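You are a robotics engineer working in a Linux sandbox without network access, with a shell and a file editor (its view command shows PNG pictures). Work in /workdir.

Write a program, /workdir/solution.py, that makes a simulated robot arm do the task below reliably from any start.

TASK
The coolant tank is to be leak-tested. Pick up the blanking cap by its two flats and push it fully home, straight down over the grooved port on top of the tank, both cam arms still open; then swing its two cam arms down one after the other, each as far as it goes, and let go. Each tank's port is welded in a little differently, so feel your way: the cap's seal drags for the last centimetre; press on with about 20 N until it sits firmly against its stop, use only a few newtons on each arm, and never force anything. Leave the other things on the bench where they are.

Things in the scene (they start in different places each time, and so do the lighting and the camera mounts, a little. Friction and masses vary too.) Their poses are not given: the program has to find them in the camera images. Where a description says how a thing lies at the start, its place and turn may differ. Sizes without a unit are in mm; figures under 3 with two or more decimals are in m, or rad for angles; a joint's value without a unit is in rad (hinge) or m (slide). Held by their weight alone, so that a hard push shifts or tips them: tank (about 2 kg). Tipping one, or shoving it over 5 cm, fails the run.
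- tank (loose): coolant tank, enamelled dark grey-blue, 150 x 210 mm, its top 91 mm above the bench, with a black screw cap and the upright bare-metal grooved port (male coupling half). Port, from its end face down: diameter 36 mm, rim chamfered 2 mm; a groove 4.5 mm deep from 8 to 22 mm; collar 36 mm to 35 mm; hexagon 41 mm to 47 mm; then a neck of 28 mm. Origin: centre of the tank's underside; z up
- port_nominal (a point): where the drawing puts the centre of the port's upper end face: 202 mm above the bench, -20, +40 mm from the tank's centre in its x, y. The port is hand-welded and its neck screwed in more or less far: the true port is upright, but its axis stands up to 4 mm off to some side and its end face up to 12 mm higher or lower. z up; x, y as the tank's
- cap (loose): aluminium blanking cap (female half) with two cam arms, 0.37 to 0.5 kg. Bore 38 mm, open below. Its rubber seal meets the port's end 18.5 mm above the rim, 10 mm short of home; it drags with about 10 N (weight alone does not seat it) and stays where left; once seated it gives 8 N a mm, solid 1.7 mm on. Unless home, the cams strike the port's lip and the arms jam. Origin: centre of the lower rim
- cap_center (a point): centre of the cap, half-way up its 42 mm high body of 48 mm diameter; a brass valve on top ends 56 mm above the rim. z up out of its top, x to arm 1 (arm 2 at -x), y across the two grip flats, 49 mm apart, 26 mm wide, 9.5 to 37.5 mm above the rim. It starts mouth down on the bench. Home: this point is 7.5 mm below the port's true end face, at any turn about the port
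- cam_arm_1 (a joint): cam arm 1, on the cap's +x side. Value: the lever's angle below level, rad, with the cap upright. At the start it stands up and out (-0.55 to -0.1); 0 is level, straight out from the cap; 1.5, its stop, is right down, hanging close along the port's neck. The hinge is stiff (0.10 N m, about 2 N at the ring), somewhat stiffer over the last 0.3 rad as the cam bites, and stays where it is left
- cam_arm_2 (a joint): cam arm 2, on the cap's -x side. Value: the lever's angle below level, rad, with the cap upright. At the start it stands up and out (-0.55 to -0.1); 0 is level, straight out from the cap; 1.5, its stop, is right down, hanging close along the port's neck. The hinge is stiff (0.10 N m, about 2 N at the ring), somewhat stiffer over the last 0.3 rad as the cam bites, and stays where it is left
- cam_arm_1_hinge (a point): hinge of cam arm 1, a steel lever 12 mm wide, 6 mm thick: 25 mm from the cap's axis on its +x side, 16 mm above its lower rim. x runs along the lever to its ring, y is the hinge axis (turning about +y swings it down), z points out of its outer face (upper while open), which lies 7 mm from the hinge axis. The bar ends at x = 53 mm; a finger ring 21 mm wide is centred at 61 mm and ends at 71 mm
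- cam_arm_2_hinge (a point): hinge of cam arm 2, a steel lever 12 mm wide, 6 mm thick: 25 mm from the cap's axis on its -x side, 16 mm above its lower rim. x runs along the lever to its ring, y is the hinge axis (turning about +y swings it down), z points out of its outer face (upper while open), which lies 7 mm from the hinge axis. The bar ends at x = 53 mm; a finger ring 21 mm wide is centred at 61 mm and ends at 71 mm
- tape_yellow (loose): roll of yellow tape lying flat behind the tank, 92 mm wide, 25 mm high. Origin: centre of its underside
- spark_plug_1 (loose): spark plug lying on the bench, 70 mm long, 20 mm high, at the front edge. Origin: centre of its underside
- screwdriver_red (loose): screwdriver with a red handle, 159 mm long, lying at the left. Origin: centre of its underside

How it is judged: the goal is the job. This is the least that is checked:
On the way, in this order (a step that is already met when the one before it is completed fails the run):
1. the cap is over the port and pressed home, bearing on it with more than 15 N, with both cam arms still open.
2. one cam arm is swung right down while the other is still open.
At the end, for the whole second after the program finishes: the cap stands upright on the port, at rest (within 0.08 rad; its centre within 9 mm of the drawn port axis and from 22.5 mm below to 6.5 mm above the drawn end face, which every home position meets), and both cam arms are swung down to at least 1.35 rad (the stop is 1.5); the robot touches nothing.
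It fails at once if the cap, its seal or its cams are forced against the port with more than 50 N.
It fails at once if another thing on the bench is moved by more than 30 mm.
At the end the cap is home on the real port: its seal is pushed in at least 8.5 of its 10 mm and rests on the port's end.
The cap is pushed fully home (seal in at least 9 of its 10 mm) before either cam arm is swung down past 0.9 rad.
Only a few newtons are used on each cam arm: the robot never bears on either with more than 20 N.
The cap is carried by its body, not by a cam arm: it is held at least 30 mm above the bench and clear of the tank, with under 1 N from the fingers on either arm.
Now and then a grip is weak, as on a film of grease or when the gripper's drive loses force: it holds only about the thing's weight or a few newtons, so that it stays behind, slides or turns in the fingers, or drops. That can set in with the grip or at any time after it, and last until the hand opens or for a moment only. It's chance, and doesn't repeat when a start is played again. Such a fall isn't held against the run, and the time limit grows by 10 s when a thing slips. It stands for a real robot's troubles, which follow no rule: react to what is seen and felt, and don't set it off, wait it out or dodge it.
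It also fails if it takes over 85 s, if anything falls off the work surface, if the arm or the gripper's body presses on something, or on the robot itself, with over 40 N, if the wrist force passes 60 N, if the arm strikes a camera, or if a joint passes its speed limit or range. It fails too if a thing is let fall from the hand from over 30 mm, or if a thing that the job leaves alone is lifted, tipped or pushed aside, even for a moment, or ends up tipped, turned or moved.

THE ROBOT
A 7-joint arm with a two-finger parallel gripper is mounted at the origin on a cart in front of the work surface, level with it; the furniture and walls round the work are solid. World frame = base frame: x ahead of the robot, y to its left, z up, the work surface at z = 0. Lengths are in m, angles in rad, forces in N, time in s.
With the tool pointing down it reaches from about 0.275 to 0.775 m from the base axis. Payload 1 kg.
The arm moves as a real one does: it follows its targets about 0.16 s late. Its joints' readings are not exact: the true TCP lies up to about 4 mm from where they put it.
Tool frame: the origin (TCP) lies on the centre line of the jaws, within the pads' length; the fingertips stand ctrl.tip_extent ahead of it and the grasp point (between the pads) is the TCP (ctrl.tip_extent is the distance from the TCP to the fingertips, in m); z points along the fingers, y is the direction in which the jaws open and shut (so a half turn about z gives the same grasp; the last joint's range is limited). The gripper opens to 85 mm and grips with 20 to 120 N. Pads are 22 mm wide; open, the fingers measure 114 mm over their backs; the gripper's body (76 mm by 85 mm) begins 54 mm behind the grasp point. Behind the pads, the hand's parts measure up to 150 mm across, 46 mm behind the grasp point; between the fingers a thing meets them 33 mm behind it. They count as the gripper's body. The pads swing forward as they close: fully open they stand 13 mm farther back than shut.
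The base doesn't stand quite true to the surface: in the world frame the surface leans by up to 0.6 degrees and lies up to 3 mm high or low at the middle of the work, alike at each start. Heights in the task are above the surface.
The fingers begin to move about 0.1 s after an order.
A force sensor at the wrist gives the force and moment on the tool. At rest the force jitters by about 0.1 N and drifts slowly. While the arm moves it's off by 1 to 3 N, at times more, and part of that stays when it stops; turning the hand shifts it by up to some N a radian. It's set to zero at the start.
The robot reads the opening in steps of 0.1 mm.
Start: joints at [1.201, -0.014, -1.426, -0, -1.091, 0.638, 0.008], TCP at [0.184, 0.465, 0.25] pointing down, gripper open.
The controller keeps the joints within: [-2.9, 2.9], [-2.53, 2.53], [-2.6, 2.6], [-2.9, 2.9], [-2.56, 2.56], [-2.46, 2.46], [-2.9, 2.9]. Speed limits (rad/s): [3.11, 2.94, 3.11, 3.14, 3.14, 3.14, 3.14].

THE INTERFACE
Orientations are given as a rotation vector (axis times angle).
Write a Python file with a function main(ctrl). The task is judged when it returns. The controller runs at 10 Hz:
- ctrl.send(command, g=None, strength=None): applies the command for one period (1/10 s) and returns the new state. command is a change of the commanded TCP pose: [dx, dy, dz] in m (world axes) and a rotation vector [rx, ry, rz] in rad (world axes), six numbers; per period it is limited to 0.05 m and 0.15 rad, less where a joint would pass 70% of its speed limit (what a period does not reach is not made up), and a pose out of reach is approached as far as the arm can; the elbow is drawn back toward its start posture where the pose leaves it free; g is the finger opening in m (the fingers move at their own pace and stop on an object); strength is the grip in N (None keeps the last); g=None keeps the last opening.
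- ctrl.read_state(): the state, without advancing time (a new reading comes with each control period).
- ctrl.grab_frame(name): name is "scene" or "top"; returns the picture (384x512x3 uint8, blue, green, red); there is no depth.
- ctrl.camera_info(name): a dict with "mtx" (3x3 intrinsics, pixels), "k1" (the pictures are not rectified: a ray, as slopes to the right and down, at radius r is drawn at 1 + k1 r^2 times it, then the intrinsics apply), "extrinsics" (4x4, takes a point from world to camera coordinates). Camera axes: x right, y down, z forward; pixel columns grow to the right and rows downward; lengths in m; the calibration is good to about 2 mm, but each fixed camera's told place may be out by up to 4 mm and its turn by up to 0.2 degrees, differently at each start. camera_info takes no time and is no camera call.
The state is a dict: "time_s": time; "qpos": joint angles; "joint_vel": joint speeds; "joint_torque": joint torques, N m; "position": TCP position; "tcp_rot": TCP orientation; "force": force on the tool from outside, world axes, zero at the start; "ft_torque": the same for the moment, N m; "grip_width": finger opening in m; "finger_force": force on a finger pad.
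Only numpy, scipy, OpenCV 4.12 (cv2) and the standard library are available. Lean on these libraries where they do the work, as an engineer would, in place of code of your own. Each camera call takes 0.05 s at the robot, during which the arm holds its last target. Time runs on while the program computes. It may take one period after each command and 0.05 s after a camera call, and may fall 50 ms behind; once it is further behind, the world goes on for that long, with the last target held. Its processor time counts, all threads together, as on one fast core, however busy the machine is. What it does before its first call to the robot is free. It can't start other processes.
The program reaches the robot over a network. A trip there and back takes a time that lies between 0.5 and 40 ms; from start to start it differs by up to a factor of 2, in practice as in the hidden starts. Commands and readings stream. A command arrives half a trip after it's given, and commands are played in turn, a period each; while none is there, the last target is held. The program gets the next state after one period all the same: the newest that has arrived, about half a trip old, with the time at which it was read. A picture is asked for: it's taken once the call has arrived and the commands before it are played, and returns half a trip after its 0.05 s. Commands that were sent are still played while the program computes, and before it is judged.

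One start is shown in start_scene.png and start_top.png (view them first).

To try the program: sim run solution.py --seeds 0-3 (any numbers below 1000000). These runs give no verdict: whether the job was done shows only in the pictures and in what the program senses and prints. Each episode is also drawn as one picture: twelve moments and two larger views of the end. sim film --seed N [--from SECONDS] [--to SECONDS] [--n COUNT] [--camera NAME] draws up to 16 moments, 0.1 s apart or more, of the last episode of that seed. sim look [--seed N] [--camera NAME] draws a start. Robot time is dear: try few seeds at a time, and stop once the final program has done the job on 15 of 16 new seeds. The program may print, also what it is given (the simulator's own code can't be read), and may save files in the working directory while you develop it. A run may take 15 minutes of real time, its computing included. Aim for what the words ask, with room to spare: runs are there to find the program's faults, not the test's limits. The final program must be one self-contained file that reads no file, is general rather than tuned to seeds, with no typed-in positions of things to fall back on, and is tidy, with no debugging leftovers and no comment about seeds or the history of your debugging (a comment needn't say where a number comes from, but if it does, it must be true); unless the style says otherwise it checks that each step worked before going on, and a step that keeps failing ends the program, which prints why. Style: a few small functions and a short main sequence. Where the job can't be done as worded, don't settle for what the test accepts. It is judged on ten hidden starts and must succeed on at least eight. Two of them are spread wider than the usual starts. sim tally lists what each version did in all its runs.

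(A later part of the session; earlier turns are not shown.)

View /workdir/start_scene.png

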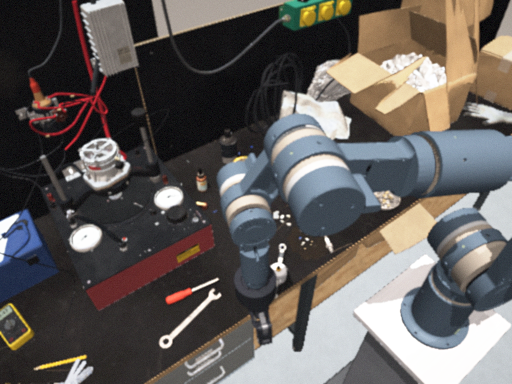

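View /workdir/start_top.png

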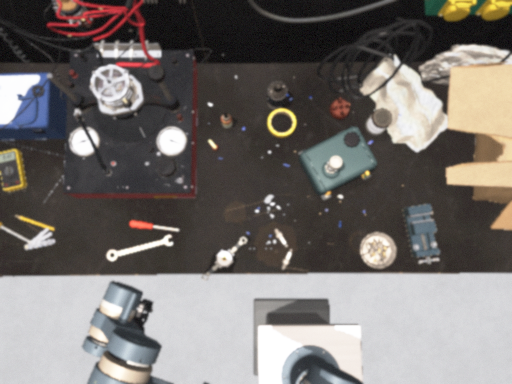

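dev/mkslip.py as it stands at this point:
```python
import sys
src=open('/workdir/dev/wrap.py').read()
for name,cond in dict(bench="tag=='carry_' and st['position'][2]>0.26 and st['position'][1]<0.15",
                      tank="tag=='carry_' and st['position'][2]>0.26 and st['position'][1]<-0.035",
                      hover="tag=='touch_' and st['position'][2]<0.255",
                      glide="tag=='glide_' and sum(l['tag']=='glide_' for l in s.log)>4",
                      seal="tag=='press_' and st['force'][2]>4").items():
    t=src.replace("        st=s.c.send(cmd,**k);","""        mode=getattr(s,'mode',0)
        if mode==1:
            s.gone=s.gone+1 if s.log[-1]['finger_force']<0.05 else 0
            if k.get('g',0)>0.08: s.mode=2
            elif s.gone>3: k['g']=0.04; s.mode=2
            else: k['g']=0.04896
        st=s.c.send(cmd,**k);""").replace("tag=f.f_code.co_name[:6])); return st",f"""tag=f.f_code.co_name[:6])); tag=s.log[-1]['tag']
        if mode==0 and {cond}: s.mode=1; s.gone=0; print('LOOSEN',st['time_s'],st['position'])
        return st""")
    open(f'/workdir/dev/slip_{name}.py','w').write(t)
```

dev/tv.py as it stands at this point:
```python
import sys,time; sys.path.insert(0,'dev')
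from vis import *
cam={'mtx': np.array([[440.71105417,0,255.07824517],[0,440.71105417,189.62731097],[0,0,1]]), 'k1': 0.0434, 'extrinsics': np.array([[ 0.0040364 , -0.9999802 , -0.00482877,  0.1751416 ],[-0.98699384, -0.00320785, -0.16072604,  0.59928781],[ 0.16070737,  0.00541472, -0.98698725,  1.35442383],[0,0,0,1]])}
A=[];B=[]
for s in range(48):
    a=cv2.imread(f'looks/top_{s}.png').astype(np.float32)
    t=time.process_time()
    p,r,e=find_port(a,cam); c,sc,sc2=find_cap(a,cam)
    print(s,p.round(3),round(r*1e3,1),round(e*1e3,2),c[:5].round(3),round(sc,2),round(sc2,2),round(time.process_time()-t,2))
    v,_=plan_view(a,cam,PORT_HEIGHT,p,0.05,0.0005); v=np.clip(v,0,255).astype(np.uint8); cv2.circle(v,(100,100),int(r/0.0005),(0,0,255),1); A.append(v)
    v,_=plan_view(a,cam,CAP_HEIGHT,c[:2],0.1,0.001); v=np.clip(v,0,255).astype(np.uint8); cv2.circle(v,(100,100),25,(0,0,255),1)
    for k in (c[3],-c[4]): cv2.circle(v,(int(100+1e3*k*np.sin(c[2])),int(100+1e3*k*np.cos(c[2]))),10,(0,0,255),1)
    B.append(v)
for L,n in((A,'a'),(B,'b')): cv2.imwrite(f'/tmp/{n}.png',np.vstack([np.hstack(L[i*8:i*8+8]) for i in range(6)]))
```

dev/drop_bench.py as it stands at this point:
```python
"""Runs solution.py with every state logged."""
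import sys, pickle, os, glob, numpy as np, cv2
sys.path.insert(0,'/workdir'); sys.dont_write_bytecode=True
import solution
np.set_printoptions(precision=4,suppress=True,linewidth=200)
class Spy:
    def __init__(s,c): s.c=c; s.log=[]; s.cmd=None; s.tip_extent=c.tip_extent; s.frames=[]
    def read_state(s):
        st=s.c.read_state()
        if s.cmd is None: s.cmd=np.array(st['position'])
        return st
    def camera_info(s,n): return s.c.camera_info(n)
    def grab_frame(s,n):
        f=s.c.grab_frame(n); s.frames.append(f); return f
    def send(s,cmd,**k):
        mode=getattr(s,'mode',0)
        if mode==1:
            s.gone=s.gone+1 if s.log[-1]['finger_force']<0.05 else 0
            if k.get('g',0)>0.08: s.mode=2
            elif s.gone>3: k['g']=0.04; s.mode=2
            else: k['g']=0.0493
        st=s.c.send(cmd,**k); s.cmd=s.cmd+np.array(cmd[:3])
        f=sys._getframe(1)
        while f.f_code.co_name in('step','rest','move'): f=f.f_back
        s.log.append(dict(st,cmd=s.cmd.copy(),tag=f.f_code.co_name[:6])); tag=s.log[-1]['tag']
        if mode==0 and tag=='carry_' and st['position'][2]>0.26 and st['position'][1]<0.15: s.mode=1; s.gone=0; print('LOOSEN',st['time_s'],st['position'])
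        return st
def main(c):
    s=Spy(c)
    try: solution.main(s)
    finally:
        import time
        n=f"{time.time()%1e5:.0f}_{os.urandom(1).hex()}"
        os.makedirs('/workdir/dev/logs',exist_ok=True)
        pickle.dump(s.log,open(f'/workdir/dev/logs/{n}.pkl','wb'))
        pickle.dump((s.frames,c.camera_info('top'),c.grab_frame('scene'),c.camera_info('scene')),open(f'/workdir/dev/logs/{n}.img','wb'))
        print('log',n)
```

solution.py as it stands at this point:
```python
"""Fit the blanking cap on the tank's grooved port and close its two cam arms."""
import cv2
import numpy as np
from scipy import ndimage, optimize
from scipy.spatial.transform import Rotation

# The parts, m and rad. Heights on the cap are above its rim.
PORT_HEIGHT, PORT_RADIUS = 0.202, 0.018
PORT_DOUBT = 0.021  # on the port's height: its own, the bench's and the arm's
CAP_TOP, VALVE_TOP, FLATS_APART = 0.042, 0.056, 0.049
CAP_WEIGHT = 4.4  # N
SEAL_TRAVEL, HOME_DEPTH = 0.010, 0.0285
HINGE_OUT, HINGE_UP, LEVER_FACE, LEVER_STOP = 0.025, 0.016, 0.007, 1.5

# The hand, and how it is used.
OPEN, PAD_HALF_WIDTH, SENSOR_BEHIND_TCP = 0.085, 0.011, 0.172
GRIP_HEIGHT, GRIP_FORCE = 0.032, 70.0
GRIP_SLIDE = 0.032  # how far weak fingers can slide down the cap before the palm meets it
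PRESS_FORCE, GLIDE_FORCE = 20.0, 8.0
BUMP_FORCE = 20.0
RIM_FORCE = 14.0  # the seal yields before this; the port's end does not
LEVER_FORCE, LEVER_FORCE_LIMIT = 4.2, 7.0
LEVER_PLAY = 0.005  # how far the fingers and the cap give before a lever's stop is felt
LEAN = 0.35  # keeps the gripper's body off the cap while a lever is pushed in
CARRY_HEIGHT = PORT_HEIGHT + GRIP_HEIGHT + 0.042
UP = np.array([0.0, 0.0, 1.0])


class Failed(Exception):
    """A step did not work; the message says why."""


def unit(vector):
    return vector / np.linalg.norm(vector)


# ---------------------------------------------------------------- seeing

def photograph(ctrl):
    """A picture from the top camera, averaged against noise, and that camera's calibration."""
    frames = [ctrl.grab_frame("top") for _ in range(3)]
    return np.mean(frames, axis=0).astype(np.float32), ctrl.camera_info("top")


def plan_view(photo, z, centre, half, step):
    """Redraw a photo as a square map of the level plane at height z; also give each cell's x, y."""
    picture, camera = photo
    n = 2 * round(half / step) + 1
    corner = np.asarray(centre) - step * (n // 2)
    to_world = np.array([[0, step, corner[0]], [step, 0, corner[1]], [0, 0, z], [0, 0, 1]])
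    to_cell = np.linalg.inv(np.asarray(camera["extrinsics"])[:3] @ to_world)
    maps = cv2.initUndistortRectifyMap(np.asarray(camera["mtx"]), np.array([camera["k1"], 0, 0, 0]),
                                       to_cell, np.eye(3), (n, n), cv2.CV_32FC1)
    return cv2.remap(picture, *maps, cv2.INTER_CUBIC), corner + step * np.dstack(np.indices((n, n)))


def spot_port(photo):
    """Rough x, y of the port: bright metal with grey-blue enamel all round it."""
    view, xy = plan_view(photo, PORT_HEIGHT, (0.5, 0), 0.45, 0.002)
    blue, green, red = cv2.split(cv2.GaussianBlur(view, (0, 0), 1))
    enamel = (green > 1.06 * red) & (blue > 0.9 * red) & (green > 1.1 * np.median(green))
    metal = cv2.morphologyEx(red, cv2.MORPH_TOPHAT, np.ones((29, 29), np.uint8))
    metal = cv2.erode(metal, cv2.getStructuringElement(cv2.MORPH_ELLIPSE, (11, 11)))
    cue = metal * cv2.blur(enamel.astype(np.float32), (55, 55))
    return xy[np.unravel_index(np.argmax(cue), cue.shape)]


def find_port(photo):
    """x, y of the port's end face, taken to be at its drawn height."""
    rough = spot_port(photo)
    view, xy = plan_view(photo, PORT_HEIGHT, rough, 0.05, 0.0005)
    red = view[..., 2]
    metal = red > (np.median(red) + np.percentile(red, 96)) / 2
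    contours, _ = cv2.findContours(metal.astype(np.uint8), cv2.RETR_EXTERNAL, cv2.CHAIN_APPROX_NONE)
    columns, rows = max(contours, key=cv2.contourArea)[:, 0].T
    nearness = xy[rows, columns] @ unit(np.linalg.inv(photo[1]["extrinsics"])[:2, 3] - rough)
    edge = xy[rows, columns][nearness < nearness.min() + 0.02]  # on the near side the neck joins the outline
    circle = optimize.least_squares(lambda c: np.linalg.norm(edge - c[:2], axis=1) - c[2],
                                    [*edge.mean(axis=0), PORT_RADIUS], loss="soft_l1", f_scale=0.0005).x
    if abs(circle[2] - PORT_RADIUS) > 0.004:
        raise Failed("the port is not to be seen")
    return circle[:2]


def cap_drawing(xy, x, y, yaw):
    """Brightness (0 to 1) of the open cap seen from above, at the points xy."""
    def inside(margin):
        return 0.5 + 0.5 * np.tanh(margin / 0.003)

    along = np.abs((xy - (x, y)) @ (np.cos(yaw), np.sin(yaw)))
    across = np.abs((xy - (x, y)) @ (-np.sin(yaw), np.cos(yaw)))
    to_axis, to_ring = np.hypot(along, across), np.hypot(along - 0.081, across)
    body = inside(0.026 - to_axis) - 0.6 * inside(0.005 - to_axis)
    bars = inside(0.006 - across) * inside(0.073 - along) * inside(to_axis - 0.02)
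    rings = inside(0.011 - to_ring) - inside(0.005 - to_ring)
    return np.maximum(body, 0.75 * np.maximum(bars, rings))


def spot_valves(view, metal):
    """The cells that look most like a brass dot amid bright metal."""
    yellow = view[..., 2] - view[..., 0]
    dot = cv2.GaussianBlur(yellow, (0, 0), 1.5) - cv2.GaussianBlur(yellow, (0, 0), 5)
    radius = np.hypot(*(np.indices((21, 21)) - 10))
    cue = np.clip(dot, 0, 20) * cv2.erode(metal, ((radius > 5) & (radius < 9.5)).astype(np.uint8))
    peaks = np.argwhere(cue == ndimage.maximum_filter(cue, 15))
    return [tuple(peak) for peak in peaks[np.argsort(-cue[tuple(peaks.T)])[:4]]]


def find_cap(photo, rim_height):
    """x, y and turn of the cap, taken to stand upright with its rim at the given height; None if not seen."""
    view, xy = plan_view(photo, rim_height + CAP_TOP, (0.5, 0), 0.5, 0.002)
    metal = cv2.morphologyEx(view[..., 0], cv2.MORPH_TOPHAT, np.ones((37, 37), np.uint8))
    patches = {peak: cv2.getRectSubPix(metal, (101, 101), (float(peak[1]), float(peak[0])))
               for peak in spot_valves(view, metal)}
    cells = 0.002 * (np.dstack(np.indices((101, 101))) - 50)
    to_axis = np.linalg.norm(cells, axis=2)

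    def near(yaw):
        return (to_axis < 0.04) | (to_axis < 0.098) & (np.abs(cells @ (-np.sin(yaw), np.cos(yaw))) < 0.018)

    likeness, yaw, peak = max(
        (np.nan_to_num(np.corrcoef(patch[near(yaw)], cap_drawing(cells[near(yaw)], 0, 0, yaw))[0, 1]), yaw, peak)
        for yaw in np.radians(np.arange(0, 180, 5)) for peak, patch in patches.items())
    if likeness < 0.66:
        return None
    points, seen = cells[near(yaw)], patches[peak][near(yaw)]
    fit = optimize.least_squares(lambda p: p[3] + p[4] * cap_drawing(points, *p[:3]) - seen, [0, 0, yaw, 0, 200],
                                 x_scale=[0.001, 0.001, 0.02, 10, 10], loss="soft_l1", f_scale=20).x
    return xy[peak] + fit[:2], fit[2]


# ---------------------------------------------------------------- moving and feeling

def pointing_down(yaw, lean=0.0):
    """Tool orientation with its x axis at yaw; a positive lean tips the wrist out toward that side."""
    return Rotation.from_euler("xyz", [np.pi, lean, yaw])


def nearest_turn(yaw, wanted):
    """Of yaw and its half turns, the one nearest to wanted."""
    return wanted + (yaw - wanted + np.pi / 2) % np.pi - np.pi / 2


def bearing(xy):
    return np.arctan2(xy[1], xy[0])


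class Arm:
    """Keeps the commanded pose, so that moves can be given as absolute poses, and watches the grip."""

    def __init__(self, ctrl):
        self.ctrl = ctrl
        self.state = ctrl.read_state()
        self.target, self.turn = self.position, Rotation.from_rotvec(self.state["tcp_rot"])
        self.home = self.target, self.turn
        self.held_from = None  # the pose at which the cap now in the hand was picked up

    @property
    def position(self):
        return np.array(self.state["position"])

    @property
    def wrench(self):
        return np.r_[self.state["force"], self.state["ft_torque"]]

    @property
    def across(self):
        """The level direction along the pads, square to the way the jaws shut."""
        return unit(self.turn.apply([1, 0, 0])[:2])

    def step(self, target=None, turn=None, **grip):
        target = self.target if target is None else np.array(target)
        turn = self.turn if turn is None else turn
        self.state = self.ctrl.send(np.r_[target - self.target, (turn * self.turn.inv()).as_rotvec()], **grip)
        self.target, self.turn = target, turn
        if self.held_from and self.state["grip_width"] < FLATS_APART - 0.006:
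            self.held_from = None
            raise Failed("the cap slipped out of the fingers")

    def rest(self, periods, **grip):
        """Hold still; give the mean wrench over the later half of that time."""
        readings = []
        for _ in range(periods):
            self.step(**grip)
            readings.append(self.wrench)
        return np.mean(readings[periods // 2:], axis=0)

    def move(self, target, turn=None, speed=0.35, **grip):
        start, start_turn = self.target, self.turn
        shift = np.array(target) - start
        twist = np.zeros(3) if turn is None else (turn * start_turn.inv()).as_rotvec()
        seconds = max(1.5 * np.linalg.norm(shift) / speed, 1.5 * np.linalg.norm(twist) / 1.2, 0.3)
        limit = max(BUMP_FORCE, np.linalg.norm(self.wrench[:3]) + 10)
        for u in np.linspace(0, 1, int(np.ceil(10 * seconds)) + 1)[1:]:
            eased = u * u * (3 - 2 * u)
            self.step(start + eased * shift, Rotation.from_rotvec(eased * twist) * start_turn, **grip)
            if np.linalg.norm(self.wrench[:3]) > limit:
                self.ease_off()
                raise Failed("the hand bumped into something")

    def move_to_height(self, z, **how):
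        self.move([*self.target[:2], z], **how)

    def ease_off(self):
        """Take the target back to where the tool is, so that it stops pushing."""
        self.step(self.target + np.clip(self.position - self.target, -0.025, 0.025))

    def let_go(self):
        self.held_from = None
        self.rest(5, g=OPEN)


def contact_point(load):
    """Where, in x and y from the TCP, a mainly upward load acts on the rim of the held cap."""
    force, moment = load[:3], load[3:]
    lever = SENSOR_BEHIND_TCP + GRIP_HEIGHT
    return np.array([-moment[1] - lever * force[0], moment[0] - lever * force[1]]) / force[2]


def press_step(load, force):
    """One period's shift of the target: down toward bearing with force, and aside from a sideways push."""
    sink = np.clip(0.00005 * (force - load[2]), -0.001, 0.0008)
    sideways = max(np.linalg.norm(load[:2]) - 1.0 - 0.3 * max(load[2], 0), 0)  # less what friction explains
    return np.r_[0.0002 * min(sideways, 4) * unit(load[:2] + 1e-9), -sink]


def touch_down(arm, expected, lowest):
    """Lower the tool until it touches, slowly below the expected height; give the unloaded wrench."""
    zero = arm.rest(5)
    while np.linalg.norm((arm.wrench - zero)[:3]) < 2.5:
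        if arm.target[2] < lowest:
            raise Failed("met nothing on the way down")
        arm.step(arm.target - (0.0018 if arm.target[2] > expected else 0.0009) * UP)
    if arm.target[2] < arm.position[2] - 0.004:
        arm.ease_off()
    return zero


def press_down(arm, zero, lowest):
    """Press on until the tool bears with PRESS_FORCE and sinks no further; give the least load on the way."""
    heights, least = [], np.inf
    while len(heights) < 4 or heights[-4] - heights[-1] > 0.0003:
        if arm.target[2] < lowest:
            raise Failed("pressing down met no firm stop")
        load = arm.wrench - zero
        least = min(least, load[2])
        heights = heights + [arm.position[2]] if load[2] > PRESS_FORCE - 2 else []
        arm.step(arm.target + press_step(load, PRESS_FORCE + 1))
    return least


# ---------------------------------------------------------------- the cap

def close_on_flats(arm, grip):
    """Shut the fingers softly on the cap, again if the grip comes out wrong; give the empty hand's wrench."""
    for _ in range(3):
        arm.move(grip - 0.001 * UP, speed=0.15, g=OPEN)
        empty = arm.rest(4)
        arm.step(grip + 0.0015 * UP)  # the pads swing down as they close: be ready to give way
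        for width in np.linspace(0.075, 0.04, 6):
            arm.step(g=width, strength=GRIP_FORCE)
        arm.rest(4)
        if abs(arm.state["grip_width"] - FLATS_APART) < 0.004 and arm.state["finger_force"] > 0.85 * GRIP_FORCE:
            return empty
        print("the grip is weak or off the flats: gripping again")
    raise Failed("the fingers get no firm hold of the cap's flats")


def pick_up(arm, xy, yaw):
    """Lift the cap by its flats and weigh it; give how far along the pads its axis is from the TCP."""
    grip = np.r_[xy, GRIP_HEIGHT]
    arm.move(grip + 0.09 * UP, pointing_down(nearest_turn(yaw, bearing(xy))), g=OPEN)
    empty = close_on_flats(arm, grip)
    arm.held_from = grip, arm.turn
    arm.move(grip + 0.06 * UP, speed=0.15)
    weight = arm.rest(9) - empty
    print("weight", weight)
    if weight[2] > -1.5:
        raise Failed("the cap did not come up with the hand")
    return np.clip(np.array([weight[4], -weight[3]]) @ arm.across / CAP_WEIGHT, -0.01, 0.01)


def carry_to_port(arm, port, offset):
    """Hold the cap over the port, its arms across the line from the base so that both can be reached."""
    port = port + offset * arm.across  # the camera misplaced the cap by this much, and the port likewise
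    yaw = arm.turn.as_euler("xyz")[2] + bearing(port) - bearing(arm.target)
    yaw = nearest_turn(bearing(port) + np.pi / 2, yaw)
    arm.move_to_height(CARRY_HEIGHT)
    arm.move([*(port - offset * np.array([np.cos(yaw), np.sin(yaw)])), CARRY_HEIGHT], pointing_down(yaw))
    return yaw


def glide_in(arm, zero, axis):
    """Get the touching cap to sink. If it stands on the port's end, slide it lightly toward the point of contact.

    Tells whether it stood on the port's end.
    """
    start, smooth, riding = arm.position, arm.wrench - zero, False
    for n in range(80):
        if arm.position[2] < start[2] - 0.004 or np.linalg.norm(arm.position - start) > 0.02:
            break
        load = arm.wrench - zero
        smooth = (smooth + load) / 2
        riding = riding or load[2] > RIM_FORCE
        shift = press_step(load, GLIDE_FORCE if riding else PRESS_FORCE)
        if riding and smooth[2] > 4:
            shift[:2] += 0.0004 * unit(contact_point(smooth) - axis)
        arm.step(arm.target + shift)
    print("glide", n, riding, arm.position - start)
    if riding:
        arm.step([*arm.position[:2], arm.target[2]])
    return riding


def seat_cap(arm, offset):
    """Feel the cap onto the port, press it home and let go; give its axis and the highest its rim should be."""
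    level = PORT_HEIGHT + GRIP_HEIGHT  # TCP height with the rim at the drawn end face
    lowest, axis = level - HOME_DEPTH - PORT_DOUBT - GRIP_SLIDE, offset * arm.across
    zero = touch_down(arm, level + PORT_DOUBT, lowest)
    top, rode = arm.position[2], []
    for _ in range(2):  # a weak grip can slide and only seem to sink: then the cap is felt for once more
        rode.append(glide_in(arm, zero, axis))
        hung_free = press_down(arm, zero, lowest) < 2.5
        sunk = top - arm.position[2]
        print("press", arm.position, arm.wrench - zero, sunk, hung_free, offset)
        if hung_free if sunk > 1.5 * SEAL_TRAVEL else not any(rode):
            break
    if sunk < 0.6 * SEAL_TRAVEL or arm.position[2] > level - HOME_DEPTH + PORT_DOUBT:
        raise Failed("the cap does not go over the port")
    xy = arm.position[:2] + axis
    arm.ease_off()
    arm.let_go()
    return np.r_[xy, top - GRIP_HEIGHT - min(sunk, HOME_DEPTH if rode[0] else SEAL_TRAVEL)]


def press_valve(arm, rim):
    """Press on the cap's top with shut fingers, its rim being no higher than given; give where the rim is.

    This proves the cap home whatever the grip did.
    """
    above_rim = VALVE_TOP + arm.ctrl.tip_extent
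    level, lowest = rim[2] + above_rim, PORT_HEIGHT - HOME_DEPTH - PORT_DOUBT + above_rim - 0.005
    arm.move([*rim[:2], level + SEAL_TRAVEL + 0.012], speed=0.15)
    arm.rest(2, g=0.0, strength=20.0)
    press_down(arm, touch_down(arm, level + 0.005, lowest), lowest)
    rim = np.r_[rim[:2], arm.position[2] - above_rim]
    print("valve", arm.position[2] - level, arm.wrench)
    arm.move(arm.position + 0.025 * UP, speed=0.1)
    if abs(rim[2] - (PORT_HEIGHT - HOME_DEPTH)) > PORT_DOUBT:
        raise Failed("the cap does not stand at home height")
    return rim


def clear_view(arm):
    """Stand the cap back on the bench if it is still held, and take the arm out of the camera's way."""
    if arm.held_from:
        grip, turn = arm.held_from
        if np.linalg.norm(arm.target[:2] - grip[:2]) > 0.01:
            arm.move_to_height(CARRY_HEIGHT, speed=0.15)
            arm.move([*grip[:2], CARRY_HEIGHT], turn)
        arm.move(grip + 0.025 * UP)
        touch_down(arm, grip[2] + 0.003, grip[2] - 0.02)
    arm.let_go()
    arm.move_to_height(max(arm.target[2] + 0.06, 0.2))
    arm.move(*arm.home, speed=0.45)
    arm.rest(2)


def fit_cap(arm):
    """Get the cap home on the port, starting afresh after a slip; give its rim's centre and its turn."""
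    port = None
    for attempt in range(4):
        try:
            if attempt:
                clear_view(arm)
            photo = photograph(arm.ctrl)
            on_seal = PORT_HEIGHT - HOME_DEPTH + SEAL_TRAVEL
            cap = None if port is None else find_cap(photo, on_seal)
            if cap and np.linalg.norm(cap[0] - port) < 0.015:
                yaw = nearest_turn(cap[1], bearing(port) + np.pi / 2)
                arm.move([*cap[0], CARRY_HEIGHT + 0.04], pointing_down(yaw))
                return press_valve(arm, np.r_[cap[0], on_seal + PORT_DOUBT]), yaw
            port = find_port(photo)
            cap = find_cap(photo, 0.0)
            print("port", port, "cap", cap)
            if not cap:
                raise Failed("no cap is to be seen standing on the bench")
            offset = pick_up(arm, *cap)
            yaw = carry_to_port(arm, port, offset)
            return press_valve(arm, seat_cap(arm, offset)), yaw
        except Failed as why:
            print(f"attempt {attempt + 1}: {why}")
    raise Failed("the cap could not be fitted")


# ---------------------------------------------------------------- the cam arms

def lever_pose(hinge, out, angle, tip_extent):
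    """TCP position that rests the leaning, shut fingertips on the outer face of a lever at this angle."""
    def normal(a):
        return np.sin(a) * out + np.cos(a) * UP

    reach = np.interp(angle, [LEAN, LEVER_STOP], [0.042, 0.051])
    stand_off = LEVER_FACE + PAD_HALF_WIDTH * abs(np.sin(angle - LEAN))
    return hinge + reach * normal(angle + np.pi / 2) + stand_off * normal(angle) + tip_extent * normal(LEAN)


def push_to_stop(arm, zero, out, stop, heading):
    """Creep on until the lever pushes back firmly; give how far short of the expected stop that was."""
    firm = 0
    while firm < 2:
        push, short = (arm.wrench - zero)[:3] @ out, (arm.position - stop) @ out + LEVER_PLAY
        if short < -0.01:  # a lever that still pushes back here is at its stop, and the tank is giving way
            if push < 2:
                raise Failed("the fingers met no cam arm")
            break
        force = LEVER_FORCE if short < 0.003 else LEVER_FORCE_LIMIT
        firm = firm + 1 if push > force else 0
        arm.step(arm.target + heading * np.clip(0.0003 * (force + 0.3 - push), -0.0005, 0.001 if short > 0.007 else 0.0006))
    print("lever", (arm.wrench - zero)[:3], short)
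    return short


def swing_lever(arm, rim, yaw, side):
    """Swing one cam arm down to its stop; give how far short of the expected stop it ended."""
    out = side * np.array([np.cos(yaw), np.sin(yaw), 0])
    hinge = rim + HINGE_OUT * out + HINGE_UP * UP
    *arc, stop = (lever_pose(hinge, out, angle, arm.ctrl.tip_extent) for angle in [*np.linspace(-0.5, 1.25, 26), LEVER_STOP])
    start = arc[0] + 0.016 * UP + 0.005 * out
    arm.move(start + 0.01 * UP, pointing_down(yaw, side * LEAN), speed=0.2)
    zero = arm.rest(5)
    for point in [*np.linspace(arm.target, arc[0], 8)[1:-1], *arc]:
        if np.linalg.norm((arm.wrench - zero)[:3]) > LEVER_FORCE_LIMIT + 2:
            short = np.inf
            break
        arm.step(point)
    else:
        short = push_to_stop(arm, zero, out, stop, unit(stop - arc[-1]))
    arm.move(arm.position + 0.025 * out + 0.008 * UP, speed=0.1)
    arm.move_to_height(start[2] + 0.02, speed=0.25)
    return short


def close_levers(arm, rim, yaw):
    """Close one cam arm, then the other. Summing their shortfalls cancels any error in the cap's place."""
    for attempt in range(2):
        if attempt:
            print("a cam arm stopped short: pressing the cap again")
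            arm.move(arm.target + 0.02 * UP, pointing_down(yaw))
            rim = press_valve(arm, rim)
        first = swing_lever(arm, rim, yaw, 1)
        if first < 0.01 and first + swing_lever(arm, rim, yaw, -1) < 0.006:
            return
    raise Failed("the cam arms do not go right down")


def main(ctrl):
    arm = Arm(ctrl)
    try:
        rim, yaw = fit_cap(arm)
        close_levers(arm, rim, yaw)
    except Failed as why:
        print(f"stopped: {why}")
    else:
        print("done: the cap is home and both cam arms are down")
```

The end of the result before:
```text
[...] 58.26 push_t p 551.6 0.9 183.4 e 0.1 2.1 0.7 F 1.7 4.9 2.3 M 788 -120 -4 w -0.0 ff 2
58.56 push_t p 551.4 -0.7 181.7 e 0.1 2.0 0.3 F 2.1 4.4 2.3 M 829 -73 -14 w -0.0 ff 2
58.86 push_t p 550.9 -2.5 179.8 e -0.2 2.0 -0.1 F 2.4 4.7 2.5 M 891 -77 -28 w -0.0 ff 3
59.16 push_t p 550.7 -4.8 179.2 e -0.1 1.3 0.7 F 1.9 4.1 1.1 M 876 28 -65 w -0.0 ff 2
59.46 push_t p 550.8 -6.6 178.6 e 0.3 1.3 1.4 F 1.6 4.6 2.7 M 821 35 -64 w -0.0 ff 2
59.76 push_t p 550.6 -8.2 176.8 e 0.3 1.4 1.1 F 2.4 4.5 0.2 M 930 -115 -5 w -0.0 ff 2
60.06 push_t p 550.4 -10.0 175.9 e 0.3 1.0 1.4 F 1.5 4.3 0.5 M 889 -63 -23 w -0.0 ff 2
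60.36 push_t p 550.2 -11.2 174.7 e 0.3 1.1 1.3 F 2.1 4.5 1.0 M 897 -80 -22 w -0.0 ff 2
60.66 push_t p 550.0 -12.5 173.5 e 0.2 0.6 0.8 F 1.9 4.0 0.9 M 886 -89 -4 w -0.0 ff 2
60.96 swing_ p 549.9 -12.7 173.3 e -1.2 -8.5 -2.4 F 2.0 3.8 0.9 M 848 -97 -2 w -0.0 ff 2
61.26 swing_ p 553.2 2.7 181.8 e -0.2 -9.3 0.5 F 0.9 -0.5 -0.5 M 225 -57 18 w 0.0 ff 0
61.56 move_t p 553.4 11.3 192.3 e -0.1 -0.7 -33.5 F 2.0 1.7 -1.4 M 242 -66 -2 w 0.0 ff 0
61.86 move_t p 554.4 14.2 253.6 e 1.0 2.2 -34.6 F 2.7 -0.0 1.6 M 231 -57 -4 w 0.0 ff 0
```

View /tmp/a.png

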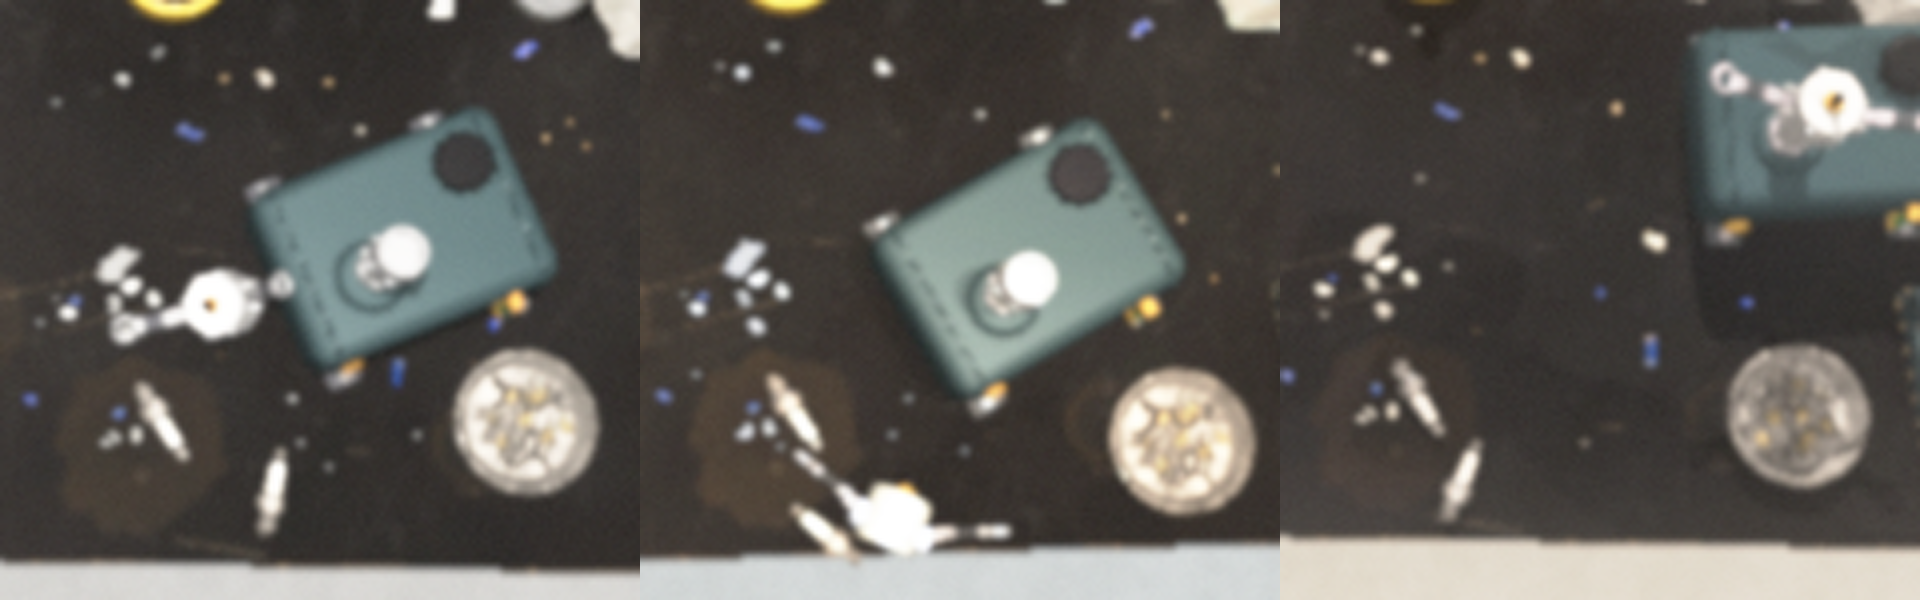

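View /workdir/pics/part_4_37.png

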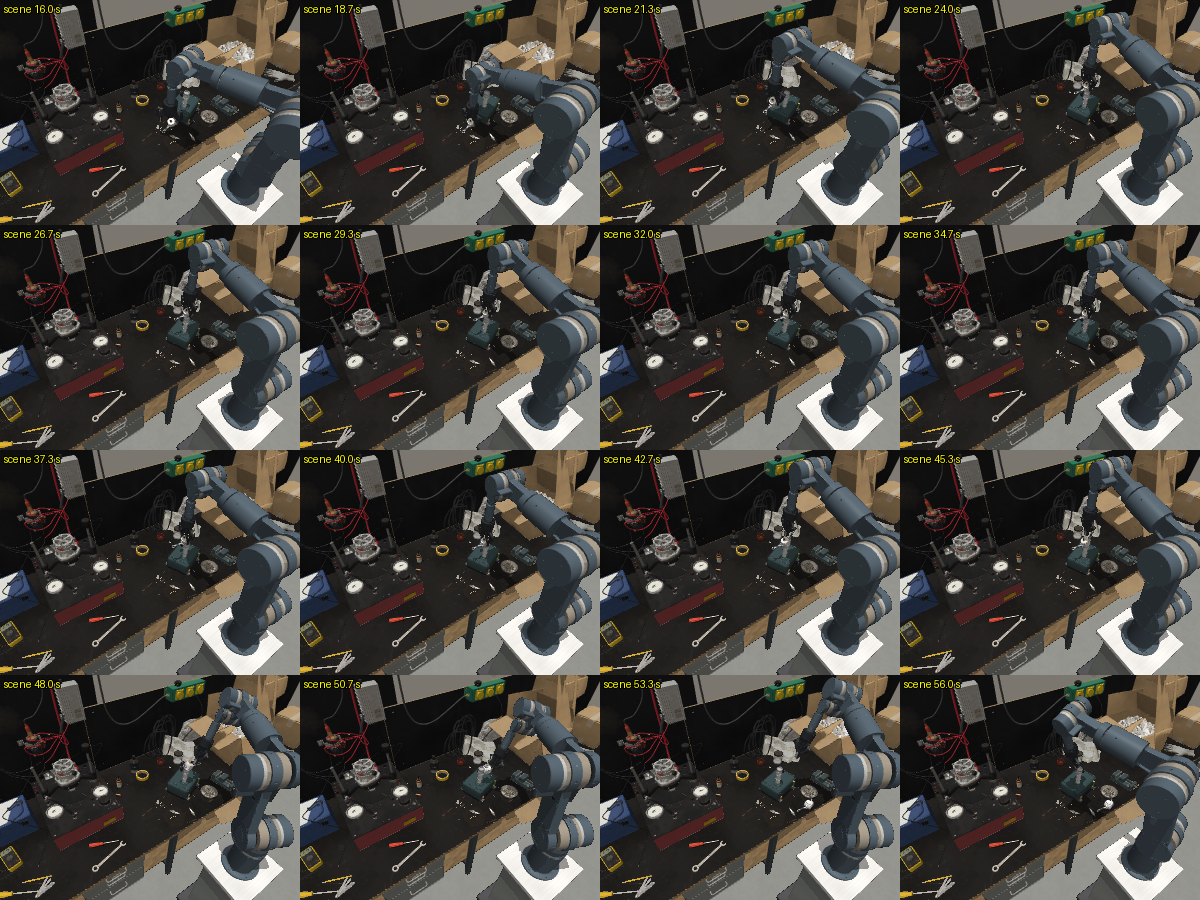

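```bash
cd /workdir; cat > dev/stats.py <<'E'
import pickle,glob,numpy as np,itertools,sys
from scipy.spatial.transform import Rotation as R
np.set_printoptions(precision=1,suppress=True,linewidth=220)
for f in sorted(glob.glob('dev/logs/*.pkl')):
    if len(sys.argv)>1 and not any(k in f for k in sys.argv[1:]): continue
    if len(sys.argv)==1 and ('/22' in f): continue
    L=pickle.load(open(f,'rb')); G=[(k,list(g)) for k,g in itertools.groupby(L,key=lambda s:s['tag'])]
    for i,(k,g) in enumerate(G):
        if k=='push_t':
            sw=G[i-1][1]; zero=np.mean([s['force'] for s in sw[-35:-32]],0)
            z=R.from_rotvec(g[0]['tcp_rot']).apply([0,0,1]); out=-z*[1,1,0]; out/=np.linalg.norm(out)
            a=np.array([s['force']-zero for s in sw[-32:]]); p=np.array([s['force']-zero for s in g]); 
            nx=np.array([s['force']-zero for s in G[i+1][1][:3]])
            print(f[9:-4],'arc|F|%.1f'%np.linalg.norm(a,axis=1).max(),'peak|F|%.1f'%np.linalg.norm(np.r_[p,nx],axis=1).max(),'first%.1f'%(p[:4]@out).mean(),'pre%.1f'%(p[:-6]@out).max(),(p@out)[-10:])
E
python3 dev/stats.py
```

```text
27283_02 arc|F|3.7 peak|F|7.7 first1.6 pre2.4 [2.2 2.2 2.3 2.2 2.4 3.  3.8 4.9 6.  6.1]
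27283_02 arc|F|3.2 peak|F|8.0 first0.7 pre1.9 [1.7 1.6 1.5 1.3 1.4 2.3 3.2 4.2 5.1 5.5]
27284_8b arc|F|4.2 peak|F|6.4 first2.0 pre3.0 [2.6 3.  2.3 2.1 2.8 2.9 4.1 5.2 5.5 5.9]
27284_8b arc|F|3.3 peak|F|8.9 first0.5 pre2.1 [1.2 1.2 1.3 1.1 1.1 2.2 3.9 5.6 6.3 6.4]
27285_53 arc|F|3.7 peak|F|7.0 first1.0 pre2.7 [2.4 2.2 2.1 2.1 2.9 3.6 3.8 4.4 4.5 4.5]
27285_53 arc|F|3.8 peak|F|8.3 first1.1 pre2.7 [2.7 2.1 2.5 2.1 2.3 2.8 3.9 5.  5.6 5.6]
27287_7a arc|F|3.9 peak|F|6.5 first1.6 pre4.3 [2.2 1.9 2.5 4.3 3.9 4.4 4.  4.5 5.6 5.9]
27287_7a arc|F|2.8 peak|F|7.7 first0.4 pre2.7 [2.  2.  2.2 2.4 2.2 2.2 2.8 4.3 5.  5.3]
27324_27 arc|F|3.9 peak|F|7.8 first1.6 pre2.7 [2.6 2.5 2.5 2.5 2.4 2.5 3.6 4.3 5.2 5.8]
27324_27 arc|F|3.7 peak|F|8.7 first0.2 pre2.0 [2.  1.3 1.6 1.4 1.1 2.7 3.8 4.8 5.5 5.8]
27325_80 arc|F|3.5 peak|F|5.2 first1.0 pre2.4 [2.2 2.4 1.4 1.6 2.7 2.5 2.9 4.7 4.4 4.5]
27325_80 arc|F|3.5 peak|F|8.3 first0.9 pre3.0 [2.2 2.2 2.  2.1 1.9 2.1 3.3 4.5 5.2 5.7]
27411_31 arc|F|3.6 peak|F|6.8 first2.0 pre2.9 [2.7 2.5 2.5 2.7 3.  2.8 3.9 4.6 5.  5.3]
27411_31 arc|F|3.4 peak|F|9.3 first1.2 pre2.4 [2.3 2.1 1.6 1.6 1.8 2.5 3.1 4.5 5.9 6.2]
27456_69 arc|F|3.5 peak|F|5.2 first1.0 pre4.8 [2.6 4.1 4.8 4.6 4.6 4.1 4.2 4.4 4.6 4.8]
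27456_69 arc|F|3.5 peak|F|9.0 first1.3 pre2.7 [1.9 1.9 2.2 1.8 1.7 2.6 3.6 4.6 5.7 6. ]
27502_cc arc|F|3.8 peak|F|7.3 first1.1 pre2.7 [2.1 2.7 2.5 2.4 2.2 3.1 4.  4.6 5.2 5.4]
27502_cc arc|F|3.4 peak|F|8.8 first0.8 pre2.5 [2.2 2.4 2.2 2.1 2.3 2.4 3.4 4.8 5.7 6.1]
27749_dd arc|F|4.0 peak|F|4.9 first1.3 pre3.4 [1.9 2.2 2.7 3.4 4.2 3.7 4.  4.3 4.3 4.5]
27749_dd arc|F|3.3 peak|F|9.0 first0.8 pre2.4 [2.3 2.4 2.2 2.3 1.7 2.2 3.3 4.7 5.7 5.6]
27817_91 arc|F|6.0 peak|F|6.5 first4.7 pre5.5 [5.1 4.8 4.8 5.  5.  4.7 4.5 5.1 4.4 3.8]
27817_91 arc|F|6.4 peak|F|6.0 first5.2 pre5.7 [4.9 4.8 4.8 4.7 4.8 5.1 5.  5.  4.5 4.7]
27898_ce arc|F|3.6 peak|F|7.8 first1.1 pre2.0 [1.6 1.9 1.5 2.  2.  3.4 3.9 4.5 5.1 5.5]
27898_ce arc|F|4.0 peak|F|8.7 first1.0 pre3.5 [1.4 1.7 1.9 1.7 1.7 2.3 3.6 4.3 5.1 5.5]
```

```bash
cd /workdir; python3 - <<'E'
s=open('solution.py').read()
def rep(a,b):
    global s
    assert s.count(a)==1,(a,s.count(a)); s=s.replace(a,b)
def swap(a,b,new):
    global s
    i=s.index(a); j=s.index(b) if b else len(s); s=s[:i]+new+s[j:]
swap('# The parts','class Failed','''# The parts, in m, rad and N. Heights on the cap are above its rim.
PORT_HEIGHT, PORT_RADIUS, TANK_TOP = 0.202, 0.018, 0.091
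PORT_DOUBT = 0.021  # on the port's height: its own, the bench's and the arm's
CAP_TOP, VALVE_TOP, FLATS_APART, CAP_WEIGHT = 0.042, 0.056, 0.049, 4.4
SEAL_TRAVEL, HOME_DEPTH = 0.010, 0.0285
HINGE_OUT, HINGE_UP, LEVER_FACE, LEVER_STOP = 0.025, 0.016, 0.007, 1.5

# The hand, and how it is used.
OPEN, PAD_HALF_WIDTH, SENSOR_BEHIND_TCP = 0.085, 0.011, 0.172
GRIP_HEIGHT, GRIP_FORCE = 0.032, 70.0
GRIP_SLIDE = 0.032  # weak fingers slide no further than this down the cap before the palm meets it
CARRY_HEIGHT = PORT_HEIGHT + GRIP_HEIGHT + 0.042
PRESS_FORCE, GLIDE_FORCE, BUMP_FORCE = 20.0, 8.0, 20.0
RIM_FORCE = 14.0  # the seal yields before this; the port's end does not
LEVER_FORCE = 3.9  # more than a biting cam takes, less than slides the tank
LEVER_PLAY = 0.005  # how far past its drawn place a lever's stop is felt
LEAN = 0.35  # keeps the gripper's body off the cap while a lever is pushed in
UP = np.array([0.0, 0.0, 1.0])


''')
swap('def spot_port','def find_port','''def enamel(view):
    """1 where a plan view shows the tank's grey-blue, else 0."""
    blue, green, red = cv2.split(cv2.GaussianBlur(view, (0, 0), 1))
    return ((green > 1.06 * red) & (blue > 0.9 * red) & (green > 1.1 * np.median(green))).astype(np.float32)


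def spot_port(photo):
    """Rough x, y of the port: bright metal with enamel all round it."""
    view, xy = plan_view(photo, PORT_HEIGHT, (0.5, 0), 0.45, 0.002)
    metal = cv2.morphologyEx(cv2.GaussianBlur(view[..., 2], (0, 0), 1), cv2.MORPH_TOPHAT, np.ones((29, 29), np.uint8))
    metal = cv2.erode(metal, cv2.getStructuringElement(cv2.MORPH_ELLIPSE, (11, 11)))
    cue = metal * cv2.blur(enamel(view), (55, 55))
    return xy[np.unravel_index(np.argmax(cue), cue.shape)]


''')
rep('''    return xy[peak] + fit[:2], fit[2]
''','''    return xy[peak] + fit[:2], fit[2]


def find_cap_on_bench(photo):
    cap = find_cap(photo, 0.0)
    if not cap:
        raise Failed("no cap is to be seen standing upright")
    if enamel(plan_view(photo, CAP_TOP, cap[0], 0.3, 0.002)[0])[125:176, 125:176].mean() > 0.3:
        raise Failed("the cap is on the tank or too close to it to be gripped")
    return cap
''')
rep("PORT_HEIGHT, PORT_RADIUS, TANK_TOP = 0.202, 0.018, 0.091","PORT_HEIGHT, PORT_RADIUS = 0.202, 0.018")
rep("self.held_from = None  # the pose at which the cap now in the hand was picked up","self.holding = False")
s=s.replace("self.held_from = None","self.holding = False").replace("if self.held_from and","if self.holding and")
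rep("arm.held_from = grip, arm.turn","arm.holding = True")
swap('def press_down','# ---------------------------------------------------------------- the cap','''def press_down(arm, zero, lowest):
    """Press on until the tool bears with PRESS_FORCE and sinks no further; give each period's height and load."""
    heights, loads = [], []
    while len(loads) < 4 or min(loads[-4:]) < PRESS_FORCE - 2 or heights[-4] - heights[-1] > 0.0003:
        if arm.target[2] < lowest or len(loads) > 200:
            raise Failed("pressing down met no firm stop")
        load = arm.wrench - zero
        heights.append(arm.position[2])
        loads.append(load[2])
        arm.step(arm.target + press_step(load, PRESS_FORCE + 1))
    return np.array(heights), np.array(loads)


''')
rep('''        hung_free = press_down(arm, zero, lowest) < 2.5
        sunk = top - arm.position[2]
        print("press", arm.position, arm.wrench - zero, sunk, hung_free, offset)
        if hung_free if sunk > 1.5 * SEAL_TRAVEL else not any(rode):
            break
    if sunk < 0.6 * SEAL_TRAVEL or arm.position[2] > level - HOME_DEPTH + PORT_DOUBT:
        raise Failed("the cap does not go over the port")
''','''        heights, loads = press_down(arm, zero, lowest)
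        sunk, hung_free = top - heights[-1], loads.min() < 2.5
        met_seal_first = not any(rode) and sunk < 1.5 * SEAL_TRAVEL
        if met_seal_first or (hung_free and sunk > SEAL_TRAVEL):
            break
    dragged = -np.diff(heights)[loads[1:] > 5].sum() if hung_free else sunk
    print("press", arm.position, arm.wrench - zero, sunk, dragged, hung_free, offset)
    if dragged < 0.75 * SEAL_TRAVEL or heights[-1] > level - HOME_DEPTH + PORT_DOUBT:
        raise Failed("the cap does not go home over the port")
''')
swap('def clear_view','# ---------------------------------------------------------------- the cam arms','''def clear_view(arm, place):
    """Stand the cap at place if it is still held, and take the arm out of the camera's way."""
    if arm.holding:
        if np.linalg.norm(arm.target[:2] - place) > 0.03:
            arm.move_to_height(CARRY_HEIGHT, speed=0.2)
            arm.move([*place, CARRY_HEIGHT], pointing_down(arm.yaw))
        arm.move_to_height(GRIP_HEIGHT + 0.03)
        touch_down(arm, GRIP_HEIGHT + 0.008, -0.005)
    arm.let_go()
    arm.move_to_height(max(arm.target[2] + 0.06, 0.2))
    arm.move(*arm.home, speed=0.45)
    arm.rest(2)


def fit_from_bench(arm, photo, first_place):
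    """Take the cap from the bench and get it home on the port; give its rim's centre."""
    port, (xy, yaw) = find_port(photo), find_cap_on_bench(photo)
    print("port", port, "cap", xy, yaw)
    offset = pick_up(arm, xy, yaw)
    if np.linalg.norm(xy - first_place) > 0.06:
        raise Failed("the cap may lean on something where it fell: standing it back in its place")
    carry_to_port(arm, port, offset)
    return press_valve(arm, seat_cap(arm, offset))


def fit_cap(arm):
    """Get the cap home on the port, from wherever a slip has left it standing; give its rim's centre."""
    photo = photograph(arm.ctrl)
    port, first_place = find_port(photo), find_cap_on_bench(photo)[0]
    on_seal = PORT_HEIGHT - HOME_DEPTH + SEAL_TRAVEL
    for attempt in range(5):
        try:
            if attempt:
                clear_view(arm, first_place)
                photo = photograph(arm.ctrl)
                cap = find_cap(photo, on_seal)
                if cap and np.linalg.norm(cap[0] - port) < 0.015:
                    yaw = nearest_turn(cap[1], bearing(port) + np.pi / 2)
                    arm.move([*cap[0], CARRY_HEIGHT + 0.04], pointing_down(yaw))
                    return press_valve(arm, np.r_[cap[0], on_seal + PORT_DOUBT])
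            return fit_from_bench(arm, photo, first_place)
        except Failed as why:
            print(f"attempt {attempt + 1}: {why}")
    raise Failed("the cap could not be fitted")


''')
rep('''    @property
    def across(self):
        """The level direction along the pads, square to the way the jaws shut."""
        return unit(self.turn.apply([1, 0, 0])[:2])
''','''    @property
    def across(self):
        """The level direction across the pads' width: the way the held cap's arms point."""
        return unit(self.turn.apply([1, 0, 0])[:2])

    @property
    def yaw(self):
        return bearing(self.across)
''')
rep('''arm.turn.as_euler("xyz")[2] + bearing''','arm.yaw + bearing')
rep('''pointing_down(yaw))
    return yaw
''','''pointing_down(yaw))
''')
swap('def push_to_stop',None,'''def push_to_stop(arm, zero, out, stop, heading, force):
    """Creep on until the lever pushes back with force; give how far short of the expected stop that was."""
    pushes = []
    while len(pushes) < 2 or min(pushes[-2:]) < force:
        pushes.append((arm.wrench - zero)[:3] @ out)
        short = (arm.position - stop) @ out + LEVER_PLAY
        if short < -0.01 or len(pushes) > 100:  # at its stop only if the push has risen: then the tank gives way
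            return short if np.mean(pushes[-4:]) > max(np.mean(pushes[:4]) + 1, 2.5) else np.inf
        fastest = 0.001 if short > 0.008 else 0.0006
        arm.step(arm.target + heading * np.clip(0.0003 * (force + 0.5 - pushes[-1]), -0.0005, fastest))
    return short


def swing_lever(arm, rim, side, force):
    """Swing one cam arm down to its stop; give how far short of the expected stop it ended."""
    out = side * np.r_[arm.across, 0]
    hinge = rim + HINGE_OUT * out + HINGE_UP * UP
    angles = [*np.linspace(-0.5, 1.25, 26), LEVER_STOP]
    *arc, stop = (lever_pose(hinge, out, angle, arm.ctrl.tip_extent) for angle in angles)
    arm.move(arc[0] + 0.026 * UP + 0.005 * out, pointing_down(arm.yaw, side * LEAN), speed=0.2)
    zero, short = arm.rest(5), np.inf
    for point in [*np.linspace(arm.target, arc[0], 8)[1:-1], *arc]:
        if np.linalg.norm((arm.wrench - zero)[:3]) > 2 * force:
            break
        arm.step(point)
    else:
        short = push_to_stop(arm, zero, out, stop, unit(stop - arc[-1]), force)
    print("lever", (arm.wrench - zero)[:3], short)
    arm.move(arm.position + 0.025 * out + 0.008 * UP, speed=0.1)
    arm.move_to_height(arc[0][2] + 0.036, speed=0.25)
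    return short


def close_levers(arm, rim):
    """Close one cam arm, then the other. Summing their shortfalls cancels any error in the cap's place."""
    for attempt, force in enumerate((LEVER_FORCE, LEVER_FORCE + 1.5)):
        if attempt:
            print("a cam arm did not reach its stop: pressing the cap again")
            arm.move(arm.target + 0.02 * UP, pointing_down(arm.yaw))
            rim = press_valve(arm, rim)
        first = swing_lever(arm, rim, 1, force)
        if first < 0.01 and first + swing_lever(arm, rim, -1, force) < 0.007:
            return
    raise Failed("the cam arms do not go right down")


def main(ctrl):
    arm = Arm(ctrl)
    try:
        rim = fit_cap(arm)
        close_levers(arm, rim)
    except Failed as why:
        print(f"stopped: {why}")
    else:
        print("done: the cap is home and both cam arms are down")
''')
open('solution.py','w').write(s)
E
cat > dev/tv2.py <<'E'
import sys,pickle,numpy as np,cv2; sys.path.insert(0,'.'); sys.dont_write_bytecode=True
import solution as S
cam=pickle.load(open('dev/logs/27283_02.img','rb'))[1]
bad=0
for s in range(48):
    ph=(cv2.imread(f'looks/top_{s}.png').astype(np.float32),cam)
    try: p=S.find_port(ph); c=S.find_cap_on_bench(ph); e=S.enamel(S.plan_view(ph,.042,c[0],0.3,0.002)[0])[125:176,125:176].mean(); print(s,p.round(2),c[0].round(2),round(float(e),2),end=' | ')
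    except S.Failed as w: print('\nFAIL',s,w)
for n in ('27817_91','27847_77','27898_ce'):
    fr,cam,*_=pickle.load(open(f'dev/logs/{n}.img','rb')); ph=(np.mean(fr[3:6],0).astype(np.float32),cam)
    try: print('\n',n,S.find_cap(ph,.1835),S.find_cap_on_bench(ph))
    except S.Failed as w: print('\n',n,w)
E
python3 dev/tv2.py; python3 dev/mkslip.py;  for n in bench tank hover; do sed 's/0\.04896/0.0493/' dev/slip_$n.py > dev/drop_$n.py; done; sim run dev/drop_bench.py --seeds 37
```

```text
0 [ 0.56 -0.1 ] [0.38 0.35] 0.0 | 1 [ 0.61 -0.01] [0.38 0.37] 0.0 | 2 [ 0.68 -0.04] [0.4  0.37] 0.0 | 3 [ 0.61 -0.01] [0.49 0.21] 0.0 | 4 [0.56 0.07] [0.4  0.19] 0.0 | 5 [ 0.54 -0.04] [0.5  0.21] 0.0 | 6 [ 0.55 -0.09] [0.41 0.27] 0.0 | 7 [ 0.65 -0.07] [0.37 0.39] 0.0 | 8 [ 0.5  -0.08] [0.49 0.24] 0.0 | 9 [ 0.62 -0.12] [0.57 0.19] 0.0 | 10 [ 0.58 -0.11] [0.4  0.32] 0.0 | 11 [ 0.55 -0.14] [0.5  0.21] 0.0 | 12 [ 0.64 -0.05] [0.39 0.31] 0.0 | 13 [ 0.65 -0.12] [0.56 0.21] 0.0 | 14 [ 0.55 -0.1 ] [0.4  0.32] 0.0 | 15 [ 0.67 -0.12] [0.39 0.29] 0.0 | 16 [ 0.63 -0.1 ] [0.54 0.11] 0.0 | 17 [ 0.64 -0.21] [0.54 0.21] 0.0 | 18 [0.56 0.01] [0.51 0.27] 0.0 | 19 [ 0.6  -0.09] [0.36 0.36] 0.0 | 20 [ 0.55 -0.11] [0.55 0.12] 0.0 | 21 [0.53 0.03] [0.43 0.25] 0.0 | 22 [ 0.6  -0.06] [0.42 0.22] 0.0 | 23 [0.62 0.05] [0.48 0.26] 0.0 | 24 [ 0.58 -0.15] [0.46 0.36] 0.0 | 25 [ 0.62 -0.19] [0.39 0.25] 0.0 | 26 [ 0.55 -0.16] [0.43 0.24] 0.0 | 27 [ 0.56 -0.05] [0.59 0.2 ] 0.0 | 28 [ 0.61 -0.03] [0.53 0.26] 0.0 | 29 [ 0.59 -0.12] [0.52 0.13] 0.0 | 30 [ 0.56 -0.13] [0.44 0.22] 0.0 | 31 [ 0.6  -0.08] [0.51 0.26] 0.0 | 32 [0.58 0.08] [0.42 0.29] 0.0 | 33 [ 0.57 -0.  ] [0.38 0.24] 0.0 | 34 [ 0.52 -0.03] [0.49 0.17] 0.0 | 35 [ 0.48 -0.07] [0.46 0.2 ] 0.0 | 36 [ 0.5  -0.06] [0.35 0.24] 0.0 | 37 [ 0.52 -0.09] [0.51 0.15] 0.0 | 38 [ 0.57 -0.14] [0.36 0.21] 0.0 | 39 [ 0.57 -0.13] [0.39 0.25] 0.0 | 40 [ 0.57 -0.1 ] [0.44 0.3 ] 0.0 | 41 [ 0.59 -0.06] [0.37 0.34] 0.0 | 42 [ 0.53 -0.1 ] [0.47 0.38] 0.0 | 43 [ 0.61 -0.06] [0.36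 0.24] 0.0 | 44 [ 0.61 -0.14] [0.5  0.23] 0.0 | 45 [ 0.62 -0.  ] [0.35 0.36] 0.0 | 46 [ 0.62 -0.09] [0.38 0.26] 0.0 | 47 [ 0.62 -0.08] [0.38 0.28] 0.0 | 
 27817_91 (array([0.50278183, 0.05967622]), np.float64(1.8714365035054907)) (array([0.52102583, 0.04583253]), np.float64(1.8698942195607917))

 27847_77 no cap is to be seen standing upright

 27898_ce the cap is on the tank or too close to it to be gripped
seed 37: ran (75.21 s, 0.55 s of it while the program computed)
  peaks (forces smoothed over 0.04 s; joint_speed as a share of its limit): {'wrist_N': 21.78, 'joint_speed': 0.33}
  printed:
    port [ 0.5444 -0.0741] cap [0.5227 0.1671] 2.4636006996354256
    weight [ 0.2072 -0.0976 -4.6778  0.0114 -0.0162  0.008 ]
    LOOSEN 7.975 [0.5257 0.1457 0.2785]
    attempt 1: the cap slipped out of the fingers
    port [ 0.5444 -0.0741] cap [0.5212 0.0458] 1.867101784423718
    weight [ 0.0496  0.3677 -4.889   0.0252 -0.0079 -0.0072]
    attempt 2: the cap may lean on something where it fell: standing it back in its place
    port [ 0.5444 -0.0741] cap [0.5321 0.1412] 1.8304731889558676
    weight [-0.1718 -0.114  -4.5     0.0074 -0.007   0.0053]
    glide 32 True [-0.0045  0.0006 -0.0041]
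    press [ 0.5409 -0.073   0.2161] [-5.1133  2.023  23.4308  0.3591  0.941  -0.0031] 0.027343035313198177 0.010796340968558665 True 0.0012086806585531508
    valve 0.0005166148180109076 [-2.2066  0.4045 21.4957  0.1227  0.8321 -0.0031]
    lever [-0.5728 -3.6463  1.9952] -0.0014466109135578553
    lever [0.0807 5.906  4.8917] 0.002171476190503594
    done: the cap is home and both cam arms are down
    log 28114_6e
seed 37 drawn, picture: /workdir/pics/film_24_37.png
1 run
```

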